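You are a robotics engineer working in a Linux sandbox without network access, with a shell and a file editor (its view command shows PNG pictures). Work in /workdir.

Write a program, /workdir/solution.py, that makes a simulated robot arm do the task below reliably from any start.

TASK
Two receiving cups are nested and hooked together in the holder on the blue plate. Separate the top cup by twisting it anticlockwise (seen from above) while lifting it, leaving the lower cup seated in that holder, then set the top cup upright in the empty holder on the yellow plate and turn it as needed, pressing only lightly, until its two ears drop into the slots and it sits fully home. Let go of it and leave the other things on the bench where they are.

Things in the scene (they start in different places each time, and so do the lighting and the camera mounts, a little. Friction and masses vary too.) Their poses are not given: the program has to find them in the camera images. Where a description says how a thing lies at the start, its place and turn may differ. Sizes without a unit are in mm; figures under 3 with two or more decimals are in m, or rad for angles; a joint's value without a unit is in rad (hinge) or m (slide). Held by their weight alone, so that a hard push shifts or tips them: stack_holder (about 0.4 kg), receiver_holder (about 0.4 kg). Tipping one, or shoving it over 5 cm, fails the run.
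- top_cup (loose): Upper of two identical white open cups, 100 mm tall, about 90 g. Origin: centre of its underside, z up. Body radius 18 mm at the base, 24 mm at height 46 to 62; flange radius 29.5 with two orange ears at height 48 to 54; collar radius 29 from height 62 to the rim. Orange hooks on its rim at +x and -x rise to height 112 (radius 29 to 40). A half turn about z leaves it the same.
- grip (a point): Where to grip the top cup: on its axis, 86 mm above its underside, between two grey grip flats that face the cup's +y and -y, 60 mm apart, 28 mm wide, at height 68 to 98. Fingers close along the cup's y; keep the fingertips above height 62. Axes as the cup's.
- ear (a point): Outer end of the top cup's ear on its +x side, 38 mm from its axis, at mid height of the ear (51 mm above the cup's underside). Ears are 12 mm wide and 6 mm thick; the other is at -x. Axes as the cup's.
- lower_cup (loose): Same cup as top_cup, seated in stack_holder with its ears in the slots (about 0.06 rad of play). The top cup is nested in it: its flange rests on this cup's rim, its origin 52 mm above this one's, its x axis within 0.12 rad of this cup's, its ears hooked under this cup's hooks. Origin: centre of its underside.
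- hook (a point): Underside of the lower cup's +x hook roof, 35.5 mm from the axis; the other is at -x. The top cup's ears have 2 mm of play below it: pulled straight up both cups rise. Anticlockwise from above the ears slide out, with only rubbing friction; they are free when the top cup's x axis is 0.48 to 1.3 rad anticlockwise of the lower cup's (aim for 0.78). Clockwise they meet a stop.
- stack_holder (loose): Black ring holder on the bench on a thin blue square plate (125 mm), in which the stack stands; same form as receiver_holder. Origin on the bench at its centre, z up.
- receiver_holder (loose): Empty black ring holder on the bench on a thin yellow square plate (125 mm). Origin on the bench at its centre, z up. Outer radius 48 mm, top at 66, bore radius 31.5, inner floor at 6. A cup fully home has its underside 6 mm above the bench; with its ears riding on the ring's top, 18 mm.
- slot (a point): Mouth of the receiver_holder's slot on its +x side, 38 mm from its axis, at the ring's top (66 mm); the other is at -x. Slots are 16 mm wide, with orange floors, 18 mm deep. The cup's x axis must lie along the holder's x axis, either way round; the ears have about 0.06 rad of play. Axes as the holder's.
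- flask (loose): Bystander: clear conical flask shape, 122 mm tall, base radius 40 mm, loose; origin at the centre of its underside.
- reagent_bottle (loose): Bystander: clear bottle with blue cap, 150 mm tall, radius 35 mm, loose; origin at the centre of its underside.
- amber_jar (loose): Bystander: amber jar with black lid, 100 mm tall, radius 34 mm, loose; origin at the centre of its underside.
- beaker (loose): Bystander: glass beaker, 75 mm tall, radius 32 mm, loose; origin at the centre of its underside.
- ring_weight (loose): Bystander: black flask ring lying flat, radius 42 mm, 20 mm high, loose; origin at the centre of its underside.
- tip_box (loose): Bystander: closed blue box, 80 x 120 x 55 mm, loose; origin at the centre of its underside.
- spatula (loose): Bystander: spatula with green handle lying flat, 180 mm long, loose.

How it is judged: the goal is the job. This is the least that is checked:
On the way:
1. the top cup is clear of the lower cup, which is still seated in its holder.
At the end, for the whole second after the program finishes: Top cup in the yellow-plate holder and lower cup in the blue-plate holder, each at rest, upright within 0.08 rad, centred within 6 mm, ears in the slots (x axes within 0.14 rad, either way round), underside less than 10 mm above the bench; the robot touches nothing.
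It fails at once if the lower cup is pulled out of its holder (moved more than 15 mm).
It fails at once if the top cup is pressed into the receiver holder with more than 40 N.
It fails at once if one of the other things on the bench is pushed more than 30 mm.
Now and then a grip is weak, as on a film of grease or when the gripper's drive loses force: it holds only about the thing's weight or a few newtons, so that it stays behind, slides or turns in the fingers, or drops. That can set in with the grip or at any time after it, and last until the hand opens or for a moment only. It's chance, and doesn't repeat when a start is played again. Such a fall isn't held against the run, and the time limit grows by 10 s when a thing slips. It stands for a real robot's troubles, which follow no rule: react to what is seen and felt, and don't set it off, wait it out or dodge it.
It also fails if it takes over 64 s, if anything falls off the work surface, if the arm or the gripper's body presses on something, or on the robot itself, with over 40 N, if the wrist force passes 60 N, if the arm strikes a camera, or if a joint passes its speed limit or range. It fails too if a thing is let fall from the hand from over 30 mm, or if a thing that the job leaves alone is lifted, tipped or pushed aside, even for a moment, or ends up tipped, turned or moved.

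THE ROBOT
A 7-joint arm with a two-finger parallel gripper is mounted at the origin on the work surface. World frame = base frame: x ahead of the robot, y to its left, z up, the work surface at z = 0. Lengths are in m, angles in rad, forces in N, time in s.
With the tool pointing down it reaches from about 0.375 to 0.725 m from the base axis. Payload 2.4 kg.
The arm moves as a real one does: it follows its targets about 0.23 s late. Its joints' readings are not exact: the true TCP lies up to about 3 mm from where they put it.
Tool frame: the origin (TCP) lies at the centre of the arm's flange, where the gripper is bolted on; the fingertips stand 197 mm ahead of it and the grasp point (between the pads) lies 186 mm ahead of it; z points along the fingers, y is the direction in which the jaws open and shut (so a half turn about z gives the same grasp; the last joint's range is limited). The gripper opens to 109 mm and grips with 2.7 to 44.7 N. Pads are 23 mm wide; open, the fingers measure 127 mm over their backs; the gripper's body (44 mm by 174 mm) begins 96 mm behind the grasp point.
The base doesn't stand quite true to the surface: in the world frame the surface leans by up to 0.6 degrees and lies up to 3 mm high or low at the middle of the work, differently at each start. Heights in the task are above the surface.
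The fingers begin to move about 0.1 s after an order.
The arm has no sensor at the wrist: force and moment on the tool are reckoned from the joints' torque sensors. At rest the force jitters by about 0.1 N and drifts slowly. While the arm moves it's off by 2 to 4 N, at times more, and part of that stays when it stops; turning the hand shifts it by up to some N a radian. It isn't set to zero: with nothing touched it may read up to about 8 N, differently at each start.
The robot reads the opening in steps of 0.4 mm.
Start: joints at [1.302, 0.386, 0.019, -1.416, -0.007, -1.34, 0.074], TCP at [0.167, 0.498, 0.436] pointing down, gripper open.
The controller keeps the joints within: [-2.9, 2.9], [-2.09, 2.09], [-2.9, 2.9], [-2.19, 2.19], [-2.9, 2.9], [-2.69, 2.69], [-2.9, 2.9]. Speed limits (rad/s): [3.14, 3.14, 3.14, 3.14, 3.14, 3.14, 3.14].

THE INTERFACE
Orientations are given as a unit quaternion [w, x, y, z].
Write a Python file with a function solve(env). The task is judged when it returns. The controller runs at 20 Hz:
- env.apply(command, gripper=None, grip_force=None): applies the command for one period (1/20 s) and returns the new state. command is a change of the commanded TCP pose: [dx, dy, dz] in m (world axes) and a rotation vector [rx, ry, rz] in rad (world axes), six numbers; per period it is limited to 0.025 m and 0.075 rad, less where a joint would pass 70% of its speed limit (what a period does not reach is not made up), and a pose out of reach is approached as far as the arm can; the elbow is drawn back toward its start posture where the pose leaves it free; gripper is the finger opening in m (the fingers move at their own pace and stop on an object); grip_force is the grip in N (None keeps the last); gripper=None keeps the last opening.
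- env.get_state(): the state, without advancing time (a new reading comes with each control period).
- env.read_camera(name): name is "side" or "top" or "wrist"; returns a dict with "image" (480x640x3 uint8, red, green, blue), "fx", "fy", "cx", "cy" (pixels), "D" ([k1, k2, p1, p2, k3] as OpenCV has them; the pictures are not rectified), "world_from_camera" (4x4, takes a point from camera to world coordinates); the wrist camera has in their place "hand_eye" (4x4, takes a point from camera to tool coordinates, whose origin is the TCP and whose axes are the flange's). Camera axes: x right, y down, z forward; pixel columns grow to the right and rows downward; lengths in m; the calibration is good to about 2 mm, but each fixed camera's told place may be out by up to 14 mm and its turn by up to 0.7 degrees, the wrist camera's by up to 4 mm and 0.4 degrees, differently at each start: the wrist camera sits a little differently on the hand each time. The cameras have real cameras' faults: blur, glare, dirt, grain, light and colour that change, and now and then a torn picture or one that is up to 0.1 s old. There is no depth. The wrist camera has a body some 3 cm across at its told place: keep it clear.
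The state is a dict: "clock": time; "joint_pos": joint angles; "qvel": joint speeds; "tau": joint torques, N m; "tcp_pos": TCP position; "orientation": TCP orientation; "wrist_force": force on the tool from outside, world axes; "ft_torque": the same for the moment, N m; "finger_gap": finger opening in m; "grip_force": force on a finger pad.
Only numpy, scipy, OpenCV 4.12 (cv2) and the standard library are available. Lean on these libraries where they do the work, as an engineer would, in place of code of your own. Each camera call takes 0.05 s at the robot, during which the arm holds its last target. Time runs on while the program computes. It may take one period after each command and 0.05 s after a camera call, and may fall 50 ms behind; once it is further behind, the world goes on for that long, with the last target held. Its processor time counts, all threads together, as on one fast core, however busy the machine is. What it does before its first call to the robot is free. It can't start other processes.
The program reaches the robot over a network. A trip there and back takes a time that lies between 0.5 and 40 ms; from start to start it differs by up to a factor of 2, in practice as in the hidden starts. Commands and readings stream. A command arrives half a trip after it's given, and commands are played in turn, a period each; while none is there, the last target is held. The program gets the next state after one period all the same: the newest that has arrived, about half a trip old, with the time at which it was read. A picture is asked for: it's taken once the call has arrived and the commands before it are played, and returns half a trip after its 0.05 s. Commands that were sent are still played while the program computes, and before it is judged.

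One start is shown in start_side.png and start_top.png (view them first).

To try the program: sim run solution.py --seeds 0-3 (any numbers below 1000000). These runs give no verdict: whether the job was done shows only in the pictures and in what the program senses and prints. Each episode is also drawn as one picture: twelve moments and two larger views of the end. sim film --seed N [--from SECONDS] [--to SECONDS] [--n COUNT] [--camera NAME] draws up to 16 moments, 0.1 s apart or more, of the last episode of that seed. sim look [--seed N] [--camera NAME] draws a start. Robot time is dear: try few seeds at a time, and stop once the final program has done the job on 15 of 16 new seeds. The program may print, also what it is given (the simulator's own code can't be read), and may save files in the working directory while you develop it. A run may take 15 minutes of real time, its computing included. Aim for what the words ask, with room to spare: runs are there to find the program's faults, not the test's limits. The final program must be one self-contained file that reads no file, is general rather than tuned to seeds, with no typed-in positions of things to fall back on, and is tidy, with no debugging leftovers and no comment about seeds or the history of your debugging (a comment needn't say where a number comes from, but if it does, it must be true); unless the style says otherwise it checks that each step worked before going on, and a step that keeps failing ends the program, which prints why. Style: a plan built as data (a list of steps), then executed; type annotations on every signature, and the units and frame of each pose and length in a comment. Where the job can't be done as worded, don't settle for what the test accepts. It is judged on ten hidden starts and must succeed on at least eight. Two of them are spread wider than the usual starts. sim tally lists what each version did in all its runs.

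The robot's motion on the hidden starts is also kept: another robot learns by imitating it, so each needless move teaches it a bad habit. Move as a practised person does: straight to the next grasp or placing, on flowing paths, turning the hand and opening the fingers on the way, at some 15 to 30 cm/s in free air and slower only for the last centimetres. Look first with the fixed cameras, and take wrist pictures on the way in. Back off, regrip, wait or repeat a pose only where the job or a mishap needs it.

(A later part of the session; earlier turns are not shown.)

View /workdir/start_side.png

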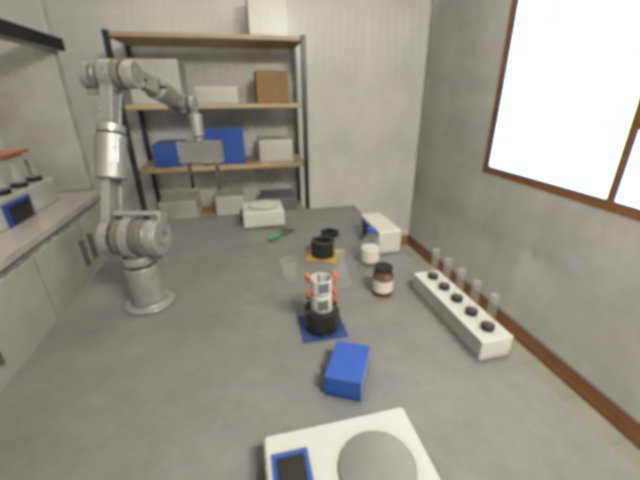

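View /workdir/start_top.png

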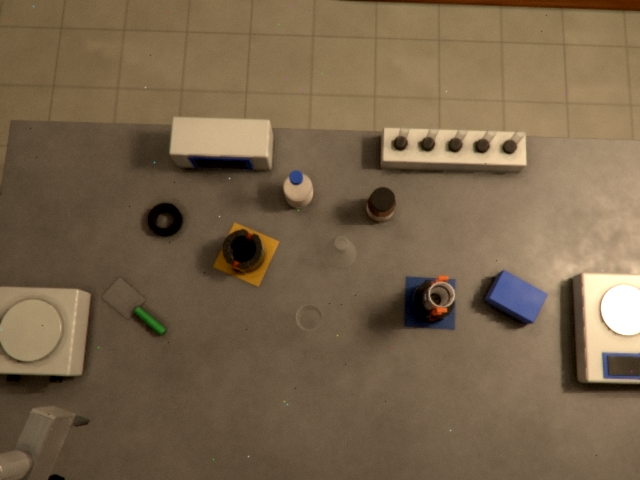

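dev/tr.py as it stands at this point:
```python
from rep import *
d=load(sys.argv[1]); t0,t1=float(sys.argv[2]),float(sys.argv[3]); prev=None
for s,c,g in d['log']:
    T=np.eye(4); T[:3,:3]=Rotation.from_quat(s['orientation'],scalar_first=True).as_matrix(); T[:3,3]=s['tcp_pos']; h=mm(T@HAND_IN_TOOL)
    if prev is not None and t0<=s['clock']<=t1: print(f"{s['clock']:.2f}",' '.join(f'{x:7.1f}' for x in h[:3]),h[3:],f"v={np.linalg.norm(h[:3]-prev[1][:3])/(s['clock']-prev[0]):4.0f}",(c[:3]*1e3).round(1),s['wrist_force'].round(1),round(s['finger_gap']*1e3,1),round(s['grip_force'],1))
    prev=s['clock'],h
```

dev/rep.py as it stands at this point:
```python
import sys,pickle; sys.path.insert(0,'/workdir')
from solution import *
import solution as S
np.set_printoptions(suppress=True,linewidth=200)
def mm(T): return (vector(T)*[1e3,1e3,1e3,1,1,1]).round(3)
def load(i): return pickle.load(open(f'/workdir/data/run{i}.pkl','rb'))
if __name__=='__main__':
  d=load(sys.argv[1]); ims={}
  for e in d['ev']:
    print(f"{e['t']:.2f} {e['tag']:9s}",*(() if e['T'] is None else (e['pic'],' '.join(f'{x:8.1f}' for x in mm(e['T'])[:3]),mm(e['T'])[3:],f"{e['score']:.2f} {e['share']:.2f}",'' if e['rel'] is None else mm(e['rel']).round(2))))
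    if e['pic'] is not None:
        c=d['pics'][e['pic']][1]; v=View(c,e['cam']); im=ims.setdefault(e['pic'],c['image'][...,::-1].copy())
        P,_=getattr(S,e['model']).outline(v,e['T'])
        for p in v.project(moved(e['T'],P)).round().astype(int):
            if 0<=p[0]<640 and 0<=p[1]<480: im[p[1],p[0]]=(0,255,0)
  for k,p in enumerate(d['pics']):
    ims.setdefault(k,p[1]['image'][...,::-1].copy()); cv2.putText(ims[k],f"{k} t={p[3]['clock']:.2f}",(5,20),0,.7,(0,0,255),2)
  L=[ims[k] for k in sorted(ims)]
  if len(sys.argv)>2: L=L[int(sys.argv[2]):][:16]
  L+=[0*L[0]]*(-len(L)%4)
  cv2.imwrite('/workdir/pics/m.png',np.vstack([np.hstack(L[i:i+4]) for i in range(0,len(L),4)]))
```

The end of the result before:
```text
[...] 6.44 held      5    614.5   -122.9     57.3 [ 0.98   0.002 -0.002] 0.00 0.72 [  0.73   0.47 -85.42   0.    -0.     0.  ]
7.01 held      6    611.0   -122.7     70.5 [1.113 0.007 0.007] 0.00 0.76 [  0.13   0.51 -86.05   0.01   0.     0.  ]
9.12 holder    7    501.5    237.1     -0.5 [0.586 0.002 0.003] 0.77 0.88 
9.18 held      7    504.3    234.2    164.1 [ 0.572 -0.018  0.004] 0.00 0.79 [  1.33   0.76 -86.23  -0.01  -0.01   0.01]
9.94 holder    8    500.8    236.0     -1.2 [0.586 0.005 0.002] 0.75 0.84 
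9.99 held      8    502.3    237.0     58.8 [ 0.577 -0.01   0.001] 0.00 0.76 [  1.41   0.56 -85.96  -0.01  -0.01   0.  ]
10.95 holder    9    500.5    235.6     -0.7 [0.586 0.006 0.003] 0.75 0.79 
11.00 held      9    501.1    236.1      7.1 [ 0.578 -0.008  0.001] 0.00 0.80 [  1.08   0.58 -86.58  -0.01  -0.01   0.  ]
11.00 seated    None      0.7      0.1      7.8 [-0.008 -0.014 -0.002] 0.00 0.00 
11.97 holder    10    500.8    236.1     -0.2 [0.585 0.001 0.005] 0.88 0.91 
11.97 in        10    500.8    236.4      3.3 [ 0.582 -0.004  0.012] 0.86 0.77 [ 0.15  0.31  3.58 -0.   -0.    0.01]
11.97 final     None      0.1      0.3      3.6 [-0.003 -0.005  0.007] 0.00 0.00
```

```bash
cd /workdir; python3 dev/tr.py 10 4.3 7.0 | cut -c1-110; echo; python3 dev/tr.py 10 8.4 10.9; echo; python3 dev/tr.py 12 7.6 9.7; echo;  python3 dev/tr.py 15 9.4 10.9;  python3 dev/rep.py 11 >/dev/null
```

View /workdir/pics/m.png

```text
4.31   430.9  -121.3   186.0 [ 0.113 -0.004 -0.004] v= 116 [-0.1  0.1 -6.3] [ 0.4 -1.3  0.9] 86.1 0.0
4.36   430.7  -121.6   179.9 [ 0.114 -0.004 -0.004] v= 121 [-0.1  0.1 -8. ] [ 1.2 -2.5  2.2] 86.1 0.0
4.47   430.3  -121.7   166.4 [ 0.116 -0.003 -0.005] v= 125 [-0.   0.1 -4.6] [ 0.9 -1.4  1.3] 86.1 0.0
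4.52   430.2  -121.6   161.1 [ 0.116 -0.003 -0.004] v= 104 [-0.   0.1 -1.4] [ 0.7 -1.3  2. ] 86.1 0.0
4.57   430.1  -121.5   156.6 [ 0.116 -0.003 -0.004] v=  91 [-0.   0.  -0.6] [ 1.1 -1.1  0.6] 86.1 0.0
4.62   430.0  -121.4   152.8 [ 0.116 -0.003 -0.004] v=  76 [-0.1 -0.  -0.2] [ 2.  -0.1  1.3] 86.1 0.0
4.67   430.0  -121.3   149.9 [ 0.116 -0.003 -0.004] v=  58 [-0.   0.  -0.1] [ 1.  -0.4  0.4] 86.1 0.0
4.72   429.9  -121.1   147.8 [ 0.115 -0.003 -0.003] v=  43 [ 0.   0.1 -0. ] [ 0.2 -0.5  1.3] 86.1 0.0
4.77   430.0  -120.9   146.3 [ 0.113 -0.004 -0.003] v=  30 [0.  0.1 0. ] [ 0.  -0.4  1.2] 83.4 0.0
4.82   430.0  -120.9   145.3 [ 0.113 -0.004 -0.003] v=  20 [0. 0. 0.] [0.4 0.4 2.1] 78.0 0.0
4.87   430.0  -121.0   144.6 [ 0.112 -0.004 -0.003] v=  14 [0. 0. 0.] [0.8 0.1 2.2] 71.4 0.0
4.92   429.9  -121.0   143.9 [ 0.111 -0.004 -0.003] v=  12 [0. 0. 0.] [ 0.4 -0.7  1.5] 64.0 0.0
4.97   430.0  -121.1   143.6 [ 0.111 -0.003 -0.004] v=   7 [0. 0. 0.] [ 0.1 -0.9  3.6] 59.8 14.0
5.02   430.0  -121.1   143.5 [ 0.111 -0.002 -0.003] v=   2 [0. 0. 0.] [ 0.4 -0.6  9.1] 59.8 14.0
5.07   430.0  -121.1   143.6 [ 0.111 -0.002 -0.003] v=   1 [0. 0. 0.] [ 1.  -0.8  8.9] 59.8 14.0
5.12   430.0  -121.1   143.5 [ 0.111 -0.002 -0.003] v=   0 [0. 0. 0.] [ 1.  -0.8  9.2] 59.8 14.0
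5.17   430.0  -121.1   143.5 [ 0.111 -0.001 -0.003] v=   0 [0. 0. 0.] [ 0.8 -0.6  9.2] 59.8 14.0
5.22   430.0  -121.1   143.5 [ 0.111 -0.002 -0.003] v=   0 [0. 0. 0.] [ 0.7 -0.5  9.3] 59.8 14.0
5.27   430.1  -121.1   143.5 [ 0.114 -0.002 -0.003] v=   0 [0. 0. 0.] [ 0.6 -0.1  9. ] 59.8 14.0
5.32   430.1  -121.2   143.5 [ 0.121 -0.002 -0.003] v=   1 [0.  0.  0.1] [ 1.4 -0.7 10.4] 59.8 14.0
5.37   430.1  -121.2   143.5 [ 0.135 -0.002 -0.003] v=   1 [0.  0.  0.1] [ 1.1 -1.   9.7] 59.8 14.0
5.42   430.2  -121.3   143.5 [ 0.155 -0.002 -0.004] v=   2 [0.  0.  0.1] [ 1.4 -1.9  9.3] 59.8 14.0
5.47   430.3  -121.3   143.5 [ 0.182 -0.002 -0.004] v=   1 [0.  0.  0.1] [ 1.5 -1.1 10. ] 59.8 14.0
5.52   430.3  -121.3   143.6 [ 0.218 -0.002 -0.004] v=   0 [0.  0.  0.1] [ 1.9 -0.8  8.2] 59.8 14.0
5.57   430.3  -121.3   143.6 [ 0.261 -0.002 -0.004] v=   1 [0.  0.  0.1] [ 1.3 -0.4 10. ] 59.8 14.0
5.62   430.4  -121.3   143.6 [ 0.311 -0.002 -0.004] v=   2 [0.  0.  0.1] [ 1.7 -1.5  7.7] 59.8 14.0
5.67   430.6  -121.4   143.6 [ 0.367 -0.003 -0.004] v=   4 [0.  0.  0.1] [ 0.4 -0.5  9.1] 59.8 14.0
5.72   430.8  -121.4   143.6 [ 0.426 -0.003 -0.004] v=   4 [0.  0.  0.1] [2.1 0.  8. ] 59.8 14.0
5.77   431.0  -121.5   143.6 [ 0.487 -0.003 -0.005] v=   3 [0.  0.  0.1] [ 0.9 -1.3  8.2] 59.8 14.0
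5.82   431.0  -121.5   143.6 [ 0.548 -0.003 -0.005] v=   2 [0.  0.  0.1] [ 1.7 -0.6  7.7] 59.8 14.0
5.87   430.9  -121.7   143.6 [ 0.606 -0.003 -0.005] v=   3 [0. 0. 0.] [ 1.1 -0.4  5.9] 59.8 14.0
5.92   430.8  -121.9   143.6 [ 0.66  -0.003 -0.004] v=   5 [0. 0. 0.] [-0.5 -0.2  5. ] 59.8 14.0
5.97   430.6  -122.2   143.6 [ 0.708 -0.003 -0.004] v=   7 [0. 0. 0.] [1.3 0.1 6.8] 59.8 14.0
6.08   430.4  -122.9   143.7 [ 0.788 -0.003 -0.004] v=   7 [0. 0. 0.] [1.7 1.1 5.8] 59.8 14.0
6.12   430.3  -123.0   143.7 [ 0.813 -0.003 -0.004] v=   2 [0.  0.  0.1] [0.6 1.3 5.5] 59.8 14.0
6.17   430.3  -123.0   143.7 [ 0.831 -0.003 -0.004] v=   1 [0.  0.  0.7] [1.3 0.9 6.3] 59.8 14.0
6.22   430.2  -122.9   143.7 [ 0.845 -0.003 -0.004] v=   2 [0.  0.  1.9] [ 0.6 -0.5  5.1] 59.8 14.0
6.28   430.1  -122.6   143.8 [ 0.855 -0.003 -0.004] v=   7 [0.  0.  3.5] [ 1.6 -1.   3.3] 59.8 14.0
6.33   429.7  -121.7   144.0 [ 0.862 -0.003 -0.002] v=  20 [0.  0.  5.4] [ 2.   0.1 -0.4] 59.8 14.0
6.38   429.0  -120.8   144.7 [ 0.867 -0.003 -0.   ] v=  27 [0.  0.  7.4] [ 2.6  0.1 -2. ] 59.8 14.0
6.42   428.0  -120.3   146.8 [ 0.871 -0.001  0.002] v=  45 [0.  0.  9.1] [ 1.9 -1.7 -1.6] 59.8 14.0
6.47   427.9  -120.1   150.7 [ 0.872 -0.001  0.002] v=  78 [ 0.   0.  10.6] [ 0.9 -0.5 -2.4] 59.8 14.0
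6.53   428.0  -120.0   156.2 [ 0.874 -0.001  0.003] v= 110 [ 0.   0.  18.6] [ 0.6  0.4 -2.4] 59.8 14.0
6.63   429.0  -120.0   173.6 [ 0.877 -0.002  0.001] v= 161 [ 0.  0. 18.] [ 1.   0.8 -2.1] 59.8 14.0
6.68   429.3  -119.9   182.2 [ 0.877 -0.003  0.   ] v= 172 [ 0.   0.1 10.4] [-0.2 -0.8 -2.8] 59.8 14.0
6.73   429.3  -119.6   191.6 [ 0.878 -0.002  0.001] v= 188 [0.1 0.6 8.9] [ 0.3 -0.  -2.2] 59.8 14.0
6.78   429.7  -119.5   201.7 [ 0.878 -0.003  0.   ] v= 202 [0.4 1.7 7. ] [ 0.5 -0.4 -3.1] 59.8 14.0
6.83   429.9  -119.3   211.7 [ 0.877 -0.003 -0.   ] v= 201 [0.7 3.1 5.1] [-0.7 -0.5 -2. ] 59.8 14.0
6.88   430.1  -119.0   221.1 [ 0.874 -0.003 -0.001] v= 188 [1.1 4.7 3.3] [ 1.6  0.3 -1.9] 59.8 14.0
6.93   430.2  -118.5   229.4 [ 0.868 -0.003 -0.001] v= 167 [1.5 6.5 1.7] [ 0.8 -0.8 -1.7] 59.8 14.0
6.98   430.4  -117.3   236.5 [ 0.858 -0.002 -0.002] v= 143 [1.9 8.1 0.6] [ 2.2 -2.1 -0.7] 59.8 14.0

8.43   491.3   147.9   254.9 [-0.427 -0.003 -0.003] v=  72 [ 0.   0.  -5.6] [ 0.1 -2.3 -0.3] 59.8 14.0
8.48   492.0   150.3   253.1 [-0.439 -0.004 -0.003] v=  62 [  0.    0.  -10.9] [-0.4 -2.  -1.3] 59.8 14.0
8.59   494.5   153.2   245.4 [-0.456 -0.006 -0.   ] v=  79 [  0.    0.  -11.7] [ 1.2 -1.3 -0.4] 59.8 14.0
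8.64   494.6   153.5   240.4 [-0.46  -0.006 -0.001] v= 100 [ 0.1  0.  -7.2] [ 1.1 -1.5 -0.2] 59.8 14.0
8.69   494.9   153.6   234.6 [-0.463 -0.006 -0.001] v= 117 [ 0.1  0.  -6.6] [ 0.1 -1.9  1.2] 59.8 14.0
8.74   494.9   153.7   228.0 [-0.465 -0.005 -0.002] v= 131 [ 0.4 -0.1 -6.2] [-0.6 -0.1  0.4] 59.8 14.0
8.79   495.0   153.7   221.4 [-0.467 -0.005 -0.002] v= 132 [ 0.6 -0.2 -6.1] [ 0.5 -1.6  0.7] 59.8 14.0
8.84   495.1   153.8   214.9 [-0.467 -0.004 -0.003] v= 131 [ 0.6 -0.2 -6.3] [ 0.7 -1.7  0.1] 59.8 14.0
8.89   495.1   154.0   208.5 [-0.468 -0.003 -0.003] v= 129 [ 0.3 -0.1 -6.8] [ 0.8 -1.6  0.4] 59.8 14.0
8.94   495.2   154.2   202.1 [-0.469 -0.002 -0.003] v= 128 [ 0.1 -0.  -7.3] [ 1.9 -1.3  0.1] 59.8 14.0
8.99   495.3   154.2   195.5 [-0.469 -0.    -0.003] v= 131 [ 0.  -0.  -7.9] [ 0.9 -2.2  0.2] 59.8 14.0
9.04   495.4   154.2   188.7 [-0.469  0.001 -0.003] v= 135 [ 0.  -0.  -8.4] [ 0.3 -1.8 -0.8] 59.8 14.0
9.09   495.5   154.1   181.7 [-0.469  0.002 -0.003] v= 140 [ 0.  -0.  -8.3] [ 0.1 -2.2 -0.2] 59.8 14.0
9.14   495.6   154.1   174.4 [-0.469  0.003 -0.003] v= 147 [ 0.  -0.  -7.7] [ 0.5 -2.2  0.7] 59.8 14.0
9.19   495.7   154.0   166.8 [-0.469  0.003 -0.003] v= 153 [-0.  -0.  -6.6] [-0.  -1.6  0.2] 59.8 14.0
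9.24   495.7   153.9   159.1 [-0.47   0.004 -0.003] v= 154 [-0. -0. -5.] [ 0.7 -2.2  1. ] 59.8 14.0
9.29   495.7   153.8   151.6 [-0.47   0.004 -0.003] v= 149 [-0.   0.  -4.7] [ 0.4 -0.9 -0.3] 59.8 14.0
9.40   495.6   153.4   137.6 [-0.47   0.005 -0.004] v= 130 [-0.   0.  -1.4] [ 1.4 -2.4 -0.7] 59.8 14.0
9.45   495.5   153.2   132.9 [-0.471  0.005 -0.004] v=  94 [-0.   0.1 -0.1] [-0.3 -1.8  0. ] 59.8 14.0
9.50   495.6   152.9   129.3 [-0.471  0.005 -0.004] v=  71 [ 0.  0. -0.] [ 1.5 -2.3  1.2] 59.8 14.0
9.55   495.7   152.6   126.7 [-0.472  0.005 -0.004] v=  52 [ 0.  -0.1 -0.3] [ 1.3 -1.7  0.7] 59.8 14.0
9.60   495.8   152.3   124.9 [-0.472  0.005 -0.004] v=  37 [ 0.1 -0.2 -0.7] [ 0.5 -1.4  0.2] 59.8 14.0
9.65   495.7   152.3   123.6 [-0.472  0.006 -0.003] v=  26 [ 0.  -0.1 -1.3] [ 1.  -1.7 -0.4] 59.8 14.0
9.70   495.7   152.7   122.6 [-0.472  0.006 -0.003] v=  23 [-0.   0.1 -1.9] [ 0.5 -1.8  0.9] 59.8 14.0
9.75   495.6   152.9   121.5 [-0.471  0.006 -0.003] v=  22 [-0.   0.1 -2.4] [ 1.1 -2.4  0.8] 59.8 14.0
9.80   495.6   153.1   120.3 [-0.471  0.006 -0.003] v=  25 [-0.   0.1 -2.9] [ 1.1 -2.   0.7] 59.8 14.0
9.85   495.5   153.4   118.7 [-0.47   0.006 -0.003] v=  31 [ 0.   0.  -3.1] [ 0.4 -1.7 -0.2] 59.8 14.0
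9.90   495.4   153.5   116.8 [-0.47   0.006 -0.003] v=  39 [ 0.  -0.  -3.1] [ 0.6 -2.3  0.7] 59.8 14.0
9.95   495.4   153.7   114.6 [-0.469  0.006 -0.003] v=  45 [ 0.  -0.  -2.9] [ 1.4 -1.6  2.1] 59.8 14.0
10.00   495.4   153.7   112.1 [-0.469  0.006 -0.003] v=  50 [ 0.  -0.1 -2.4] [ 1.5 -1.4  1. ] 59.8 14.0
10.05   495.3   153.8   109.4 [-0.469  0.007 -0.003] v=  53 [ 0.  -0.1 -1.9] [ 0.6 -1.2 -0.2] 59.8 14.0
10.10   495.3   153.8   106.8 [-0.469  0.007 -0.003] v=  53 [ 0.  -0.1 -1.3] [ 1.6 -1.2 -0.4] 59.8 14.0
10.15   495.3   153.7   104.3 [-0.469  0.007 -0.003] v=  49 [ 0.  -0.1 -0.7] [ 0.8 -2.7  0.9] 59.8 14.0
10.20   495.2   153.7   102.1 [-0.468  0.007 -0.004] v=  43 [ 0.  -0.1 -0.3] [ 0.7 -2.5 -0. ] 59.8 14.0
10.25   495.3   153.6   100.4 [-0.468  0.007 -0.004] v=  35 [ 0.  -0.1 -0. ] [ 0.5 -3.4 -0.7] 59.8 14.0
10.30   495.3   153.6    99.0 [-0.468  0.007 -0.004] v=  27 [ 0.  -0.1  0. ] [ 0.4 -2.8 -0.1] 59.8 14.0
10.41   495.4   153.5    97.3 [-0.469  0.007 -0.004] v=  16 [0. 0. 0.] [-0.1 -1.4 -1.3] 59.8 14.0
10.46   495.5   153.4    96.9 [-0.469  0.006 -0.004] v=   8 [0. 0. 0.] [-1.3 -1.7 -0.3] 59.8 14.0
10.51   495.5   153.4    96.6 [-0.469  0.006 -0.003] v=   6 [0. 0. 0.] [-0.9 -1.7  0.1] 59.8 14.0
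10.56   495.6   153.4    96.4 [-0.469  0.006 -0.003] v=   4 [0. 0. 0.] [-0.6 -1.2 -0.3] 59.8 14.0
10.61   495.7   153.3    96.4 [-0.469  0.006 -0.003] v=   2 [0.  0.  0.1] [-0.5 -1.2  0.9] 62.5 0.0
10.66   495.8   153.3    96.4 [-0.469  0.006 -0.003] v=   2 [0. 0. 1.] [-0.2 -1.4  0.6] 67.9 0.0
10.71   495.8   153.3    96.4 [-0.469  0.006 -0.003] v=   1 [0.  0.  2.4] [-0.3 -1.7  0.5] 74.9 0.0
10.76   495.8   153.4    96.4 [-0.469  0.006 -0.003] v=   1 [0.  0.  4.3] [-0.1 -1.5  0.3] 81.5 0.0
10.81   495.2   153.1    96.3 [-0.469  0.007 -0.005] v=  13 [0.  0.  6.1] [ 0.3 -2.   0.5] 84.2 0.0
10.86   493.9   152.7    96.7 [-0.469  0.01  -0.008] v=  27 [0.  0.  7.6] [ 1.2 -1.2  0.5] 85.4 0.0

7.62   558.4  -113.6   247.0 [-0.596  0.001 -0.004] v=  69 [ 0.   0.  -9.7] [-2.8 -1.1 -2.8] 60.1 13.9
7.72   560.0  -118.1   240.8 [-0.611 -0.003 -0.002] v=  73 [  0.1   0.  -11.3] [-1.7 -1.5 -3.9] 60.1 13.9
7.78   559.5  -118.7   236.5 [-0.614 -0.001 -0.002] v=  86 [-0.1  0.  -7.4] [-3.3  1.2 -2.6] 60.1 13.9
7.83   559.3  -118.9   231.3 [-0.616 -0.    -0.003] v= 105 [-0.1  0.  -7.2] [-2.5 -1.5 -1.4] 60.1 13.9
7.88   559.3  -119.0   225.1 [-0.617  0.    -0.003] v= 123 [-0.1  0.1 -7.1] [-2.5 -1.8 -2.7] 60.1 13.9
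7.92   559.5  -118.9   218.6 [-0.617  0.    -0.002] v= 132 [-0.2  0.2 -7.2] [-2.8 -1.7 -2.3] 60.1 13.9
7.97   559.6  -118.6   211.8 [-0.618  0.    -0.002] v= 134 [-0.2  0.2 -7.5] [-2.1 -1.4 -2.2] 60.1 13.9
8.03   559.6  -118.3   205.0 [-0.618  0.001 -0.002] v= 138 [-0.2  0.1 -7.8] [-2.5 -1.  -2.2] 60.1 13.9
8.07   559.6  -117.7   197.9 [-0.617  0.001 -0.002] v= 141 [-0.1 -0.1 -8.2] [-3.5 -0.7 -0.4] 60.1 13.9
8.12   559.6  -117.0   190.7 [-0.616  0.001 -0.002] v= 146 [-0.1 -0.2 -8.5] [-3.5 -1.4 -0.9] 60.1 13.9
8.18   559.7  -116.2   183.2 [-0.615  0.001 -0.002] v= 151 [-0.1 -0.2 -8.6] [-2.9 -1.3 -3. ] 60.1 13.9
8.22   559.7  -115.9   175.4 [-0.615  0.001 -0.002] v= 156 [-0.1 -0.3 -8.5] [-3.1 -2.5 -2.9] 60.1 13.9
8.28   559.5  -116.2   167.4 [-0.615  0.001 -0.002] v= 160 [-0.1 -0.3 -7.8] [-2.3 -1.4 -1.5] 60.1 13.9
8.32   559.4  -116.4   159.2 [-0.615  0.001 -0.002] v= 163 [-0.1 -0.2 -6.7] [-1.8 -1.3 -2.8] 60.1 13.9
8.38   559.2  -116.5   151.1 [-0.616  0.001 -0.002] v= 163 [-0.1 -0.2 -5.1] [-2.5 -1.1 -2.2] 60.1 13.9
8.43   559.1  -116.7   143.3 [-0.616  0.001 -0.002] v= 156 [-0.1 -0.2 -4.8] [-0.7 -1.5 -2.6] 60.1 13.9
8.53   558.6  -117.2   128.8 [-0.616  0.002 -0.003] v= 134 [-0.1 -0.2 -1.4] [-3.  -1.  -2.9] 60.1 13.9
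8.58   558.2  -117.6   124.0 [-0.616  0.002 -0.003] v=  97 [-0.  -0.1 -0.1] [-3.2 -1.1 -4.4] 60.1 13.9
8.63   558.0  -118.2   120.4 [-0.617  0.002 -0.003] v=  73 [ 0.  -0.1 -0. ] [-2.2 -2.4 -2.2] 60.1 13.9
8.68   557.8  -118.8   117.8 [-0.617  0.002 -0.003] v=  53 [ 0.  -0.2 -0.3] [-2.2 -0.9 -2.6] 60.1 13.9
8.73   557.6  -119.4   116.0 [-0.618  0.001 -0.003] v=  38 [ 0.  -0.1 -0.7] [-2.3 -0.9 -3.7] 60.1 13.9
8.78   557.5  -120.0   114.8 [-0.618  0.001 -0.003] v=  28 [ 0.1 -0.  -1.2] [-1.7 -1.6 -3.7] 60.1 13.9
8.83   557.4  -120.5   113.7 [-0.618  0.001 -0.003] v=  23 [ 0.1  0.1 -1.8] [-1.5 -1.7 -1.9] 60.1 13.9
8.88   557.3  -120.9   112.7 [-0.618  0.001 -0.003] v=  22 [ 0.1  0.2 -2.3] [-1.3 -0.6 -2.5] 60.1 13.9
8.93   557.3  -121.2   111.6 [-0.618  0.001 -0.003] v=  24 [ 0.1  0.2 -2.8] [-0.8 -0.7 -3.1] 60.1 13.9
8.98   557.3  -121.4   110.1 [-0.618  0.001 -0.003] v=  30 [ 0.1  0.2 -3. ] [-1.3 -0.6 -2.2] 60.1 13.9
9.03   557.3  -121.4   108.2 [-0.618  0.001 -0.004] v=  37 [ 0.1  0.2 -3. ] [-3.2 -1.1 -3.2] 60.1 13.9
9.08   557.3  -121.4   106.1 [-0.618  0.001 -0.004] v=  43 [ 0.1  0.2 -2.8] [-2.4 -0.4 -2.3] 60.1 13.9
9.13   557.4  -121.2   103.6 [-0.618  0.001 -0.004] v=  49 [ 0.1  0.2 -2.3] [-3.2 -2.4 -2.5] 60.1 13.9
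9.18   557.4  -121.0   101.1 [-0.618  0.001 -0.004] v=  51 [ 0.1  0.2 -1.8] [-2.9 -2.5 -2.6] 60.1 13.9
9.23   557.4  -120.9    98.7 [-0.618  0.002 -0.004] v=  47 [ 0.1  0.2 -1.2] [-2.3 -0.5  6.1] 60.1 13.9
9.28   557.6  -120.8    98.2 [-0.616  0.001 -0.005] v=  10 [0.1 0.2 9.9] [-2.8 -1.1  9.3] 60.1 13.9
9.40   558.3  -120.5    97.4 [-0.618 -0.    -0.004] v=  10 [0. 0. 0.] [-4.  -0.7  6.4] 59.8 14.0
9.45   558.3  -120.5    97.3 [-0.618  0.    -0.005] v=   2 [0. 0. 0.] [-3.9 -1.   7.7] 59.8 14.0
9.50   558.4  -120.5    97.3 [-0.618  0.    -0.005] v=   1 [0. 0. 0.] [-3.7 -1.   8.1] 59.8 14.0
9.62   558.4  -120.5    97.3 [-0.618  0.    -0.005] v=   1 [0. 0. 0.] [-3.9 -1.4  5.8] 59.8 14.0
9.67   558.4  -120.5    97.4 [-0.618  0.001 -0.005] v=   1 [0. 0. 0.] [-3.5 -1.5  5.3] 59.8 14.0

9.50   596.2  -313.7   135.5 [-0.199 -0.001 -0.002] v= 136 [-0.1  0.  -1.4] [-2.6  7.2  1.2] 60.1 13.9
9.55   596.0  -313.7   130.5 [-0.199 -0.001 -0.002] v= 100 [-0.  -0.  -0.1] [-1.6  8.1 -0.6] 60.1 13.9
9.60   595.8  -313.7   126.8 [-0.199 -0.001 -0.003] v=  75 [-0. -0. -0.] [-0.1  6.9  1.6] 60.1 13.9
9.65   595.7  -313.7   124.1 [-0.199 -0.001 -0.003] v=  54 [-0.   0.  -0.3] [-2.1  6.5  2.6] 60.1 13.9
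9.70   595.6  -313.8   122.2 [-0.199 -0.001 -0.003] v=  37 [-0.1  0.  -0.7] [-1.7  5.6  2.6] 60.1 13.9
9.75   595.6  -313.9   120.9 [-0.199 -0.001 -0.003] v=  27 [-0.   0.  -1.2] [-0.7  5.9  1.7] 60.1 13.9
9.80   595.5  -313.9   119.8 [-0.199 -0.001 -0.003] v=  21 [ 0.   0.  -1.8] [-1.1  5.5  3.6] 60.1 13.9
9.85   595.5  -314.0   118.8 [-0.199 -0.002 -0.003] v=  21 [ 0.   0.  -2.4] [-1.6  6.4  2.9] 60.1 13.9
9.90   595.5  -314.0   117.5 [-0.2   -0.002 -0.003] v=  25 [ 0.   0.  -2.8] [-0.9  6.5  2.6] 60.1 13.9
9.95   595.4  -314.0   116.0 [-0.2   -0.002 -0.003] v=  31 [ 0.  0. -3.] [-1.3  7.1  2.4] 60.1 13.9
10.00   595.4  -314.0   114.1 [-0.2   -0.002 -0.003] v=  38 [ 0.  0. -3.] [-2.4  6.4  1.5] 60.1 13.9
10.05   595.4  -313.9   111.9 [-0.2   -0.001 -0.003] v=  45 [ 0.   0.  -2.8] [-3.2  6.2  2.3] 60.1 13.9
10.10   595.4  -313.9   109.4 [-0.2   -0.001 -0.003] v=  50 [ 0.   0.  -2.4] [-3.   7.3  2.6] 60.1 13.9
10.15   595.4  -313.8   106.7 [-0.2   -0.001 -0.003] v=  53 [ 0.   0.  -1.8] [-1.9  5.6  1.6] 60.1 13.9
10.20   595.4  -313.8   104.1 [-0.2   -0.001 -0.003] v=  52 [ 0.   0.  -1.2] [-1.4  6.5  3.4] 60.1 13.9
10.25   595.3  -313.7   101.7 [-0.2   -0.001 -0.003] v=  49 [ 0.   0.  -0.7] [-1.   6.3  3.3] 60.1 13.9
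10.30   595.4  -313.7    99.5 [-0.2   -0.001 -0.003] v=  43 [ 0.   0.  -0.3] [-1.   5.7  1.5] 60.1 13.9
10.35   595.4  -313.6    97.8 [-0.2   -0.001 -0.003] v=  35 [ 0.  0. -0.] [-1.3  5.5  2. ] 60.1 13.9
10.40   595.4  -313.6    96.5 [-0.2   -0.001 -0.003] v=  27 [ 0. -0.  0.] [-1.8  5.5  1.5] 60.1 13.9
10.52   595.5  -313.7    94.7 [-0.2   -0.001 -0.003] v=  15 [0. 0. 0.] [-1.5  5.7  2.5] 60.1 13.9
10.57   595.6  -313.7    94.4 [-0.2   -0.001 -0.003] v=   7 [0. 0. 0.] [-1.9  6.2  2.4] 60.1 13.9
10.62   595.6  -313.7    94.1 [-0.2   -0.001 -0.003] v=   5 [0. 0. 0.] [-1.3  6.2  2.7] 60.1 13.9
10.67   595.6  -313.7    93.9 [-0.2   -0.001 -0.003] v=   5 [0. 0. 0.] [-1.5  6.4  3.1] 60.1 13.9
10.72   595.6  -313.7    93.8 [-0.2   -0.001 -0.003] v=   3 [0.  0.  0.1] [-1.5  6.   3.8] 62.5 0.0
10.77   595.7  -313.8    93.6 [-0.2   -0.001 -0.003] v=   4 [0. 0. 1.] [-1.1  6.2  3.4] 68.3 0.0
10.82   595.7  -313.8    93.4 [-0.2   -0.001 -0.003] v=   3 [0.  0.  2.4] [-1.2  6.3  3.3] 74.9 0.0
10.87   595.8  -313.8    93.3 [-0.2   -0.001 -0.003] v=   2 [0.  0.  4.3] [-1.   5.6  3.1] 81.5 0.0
```

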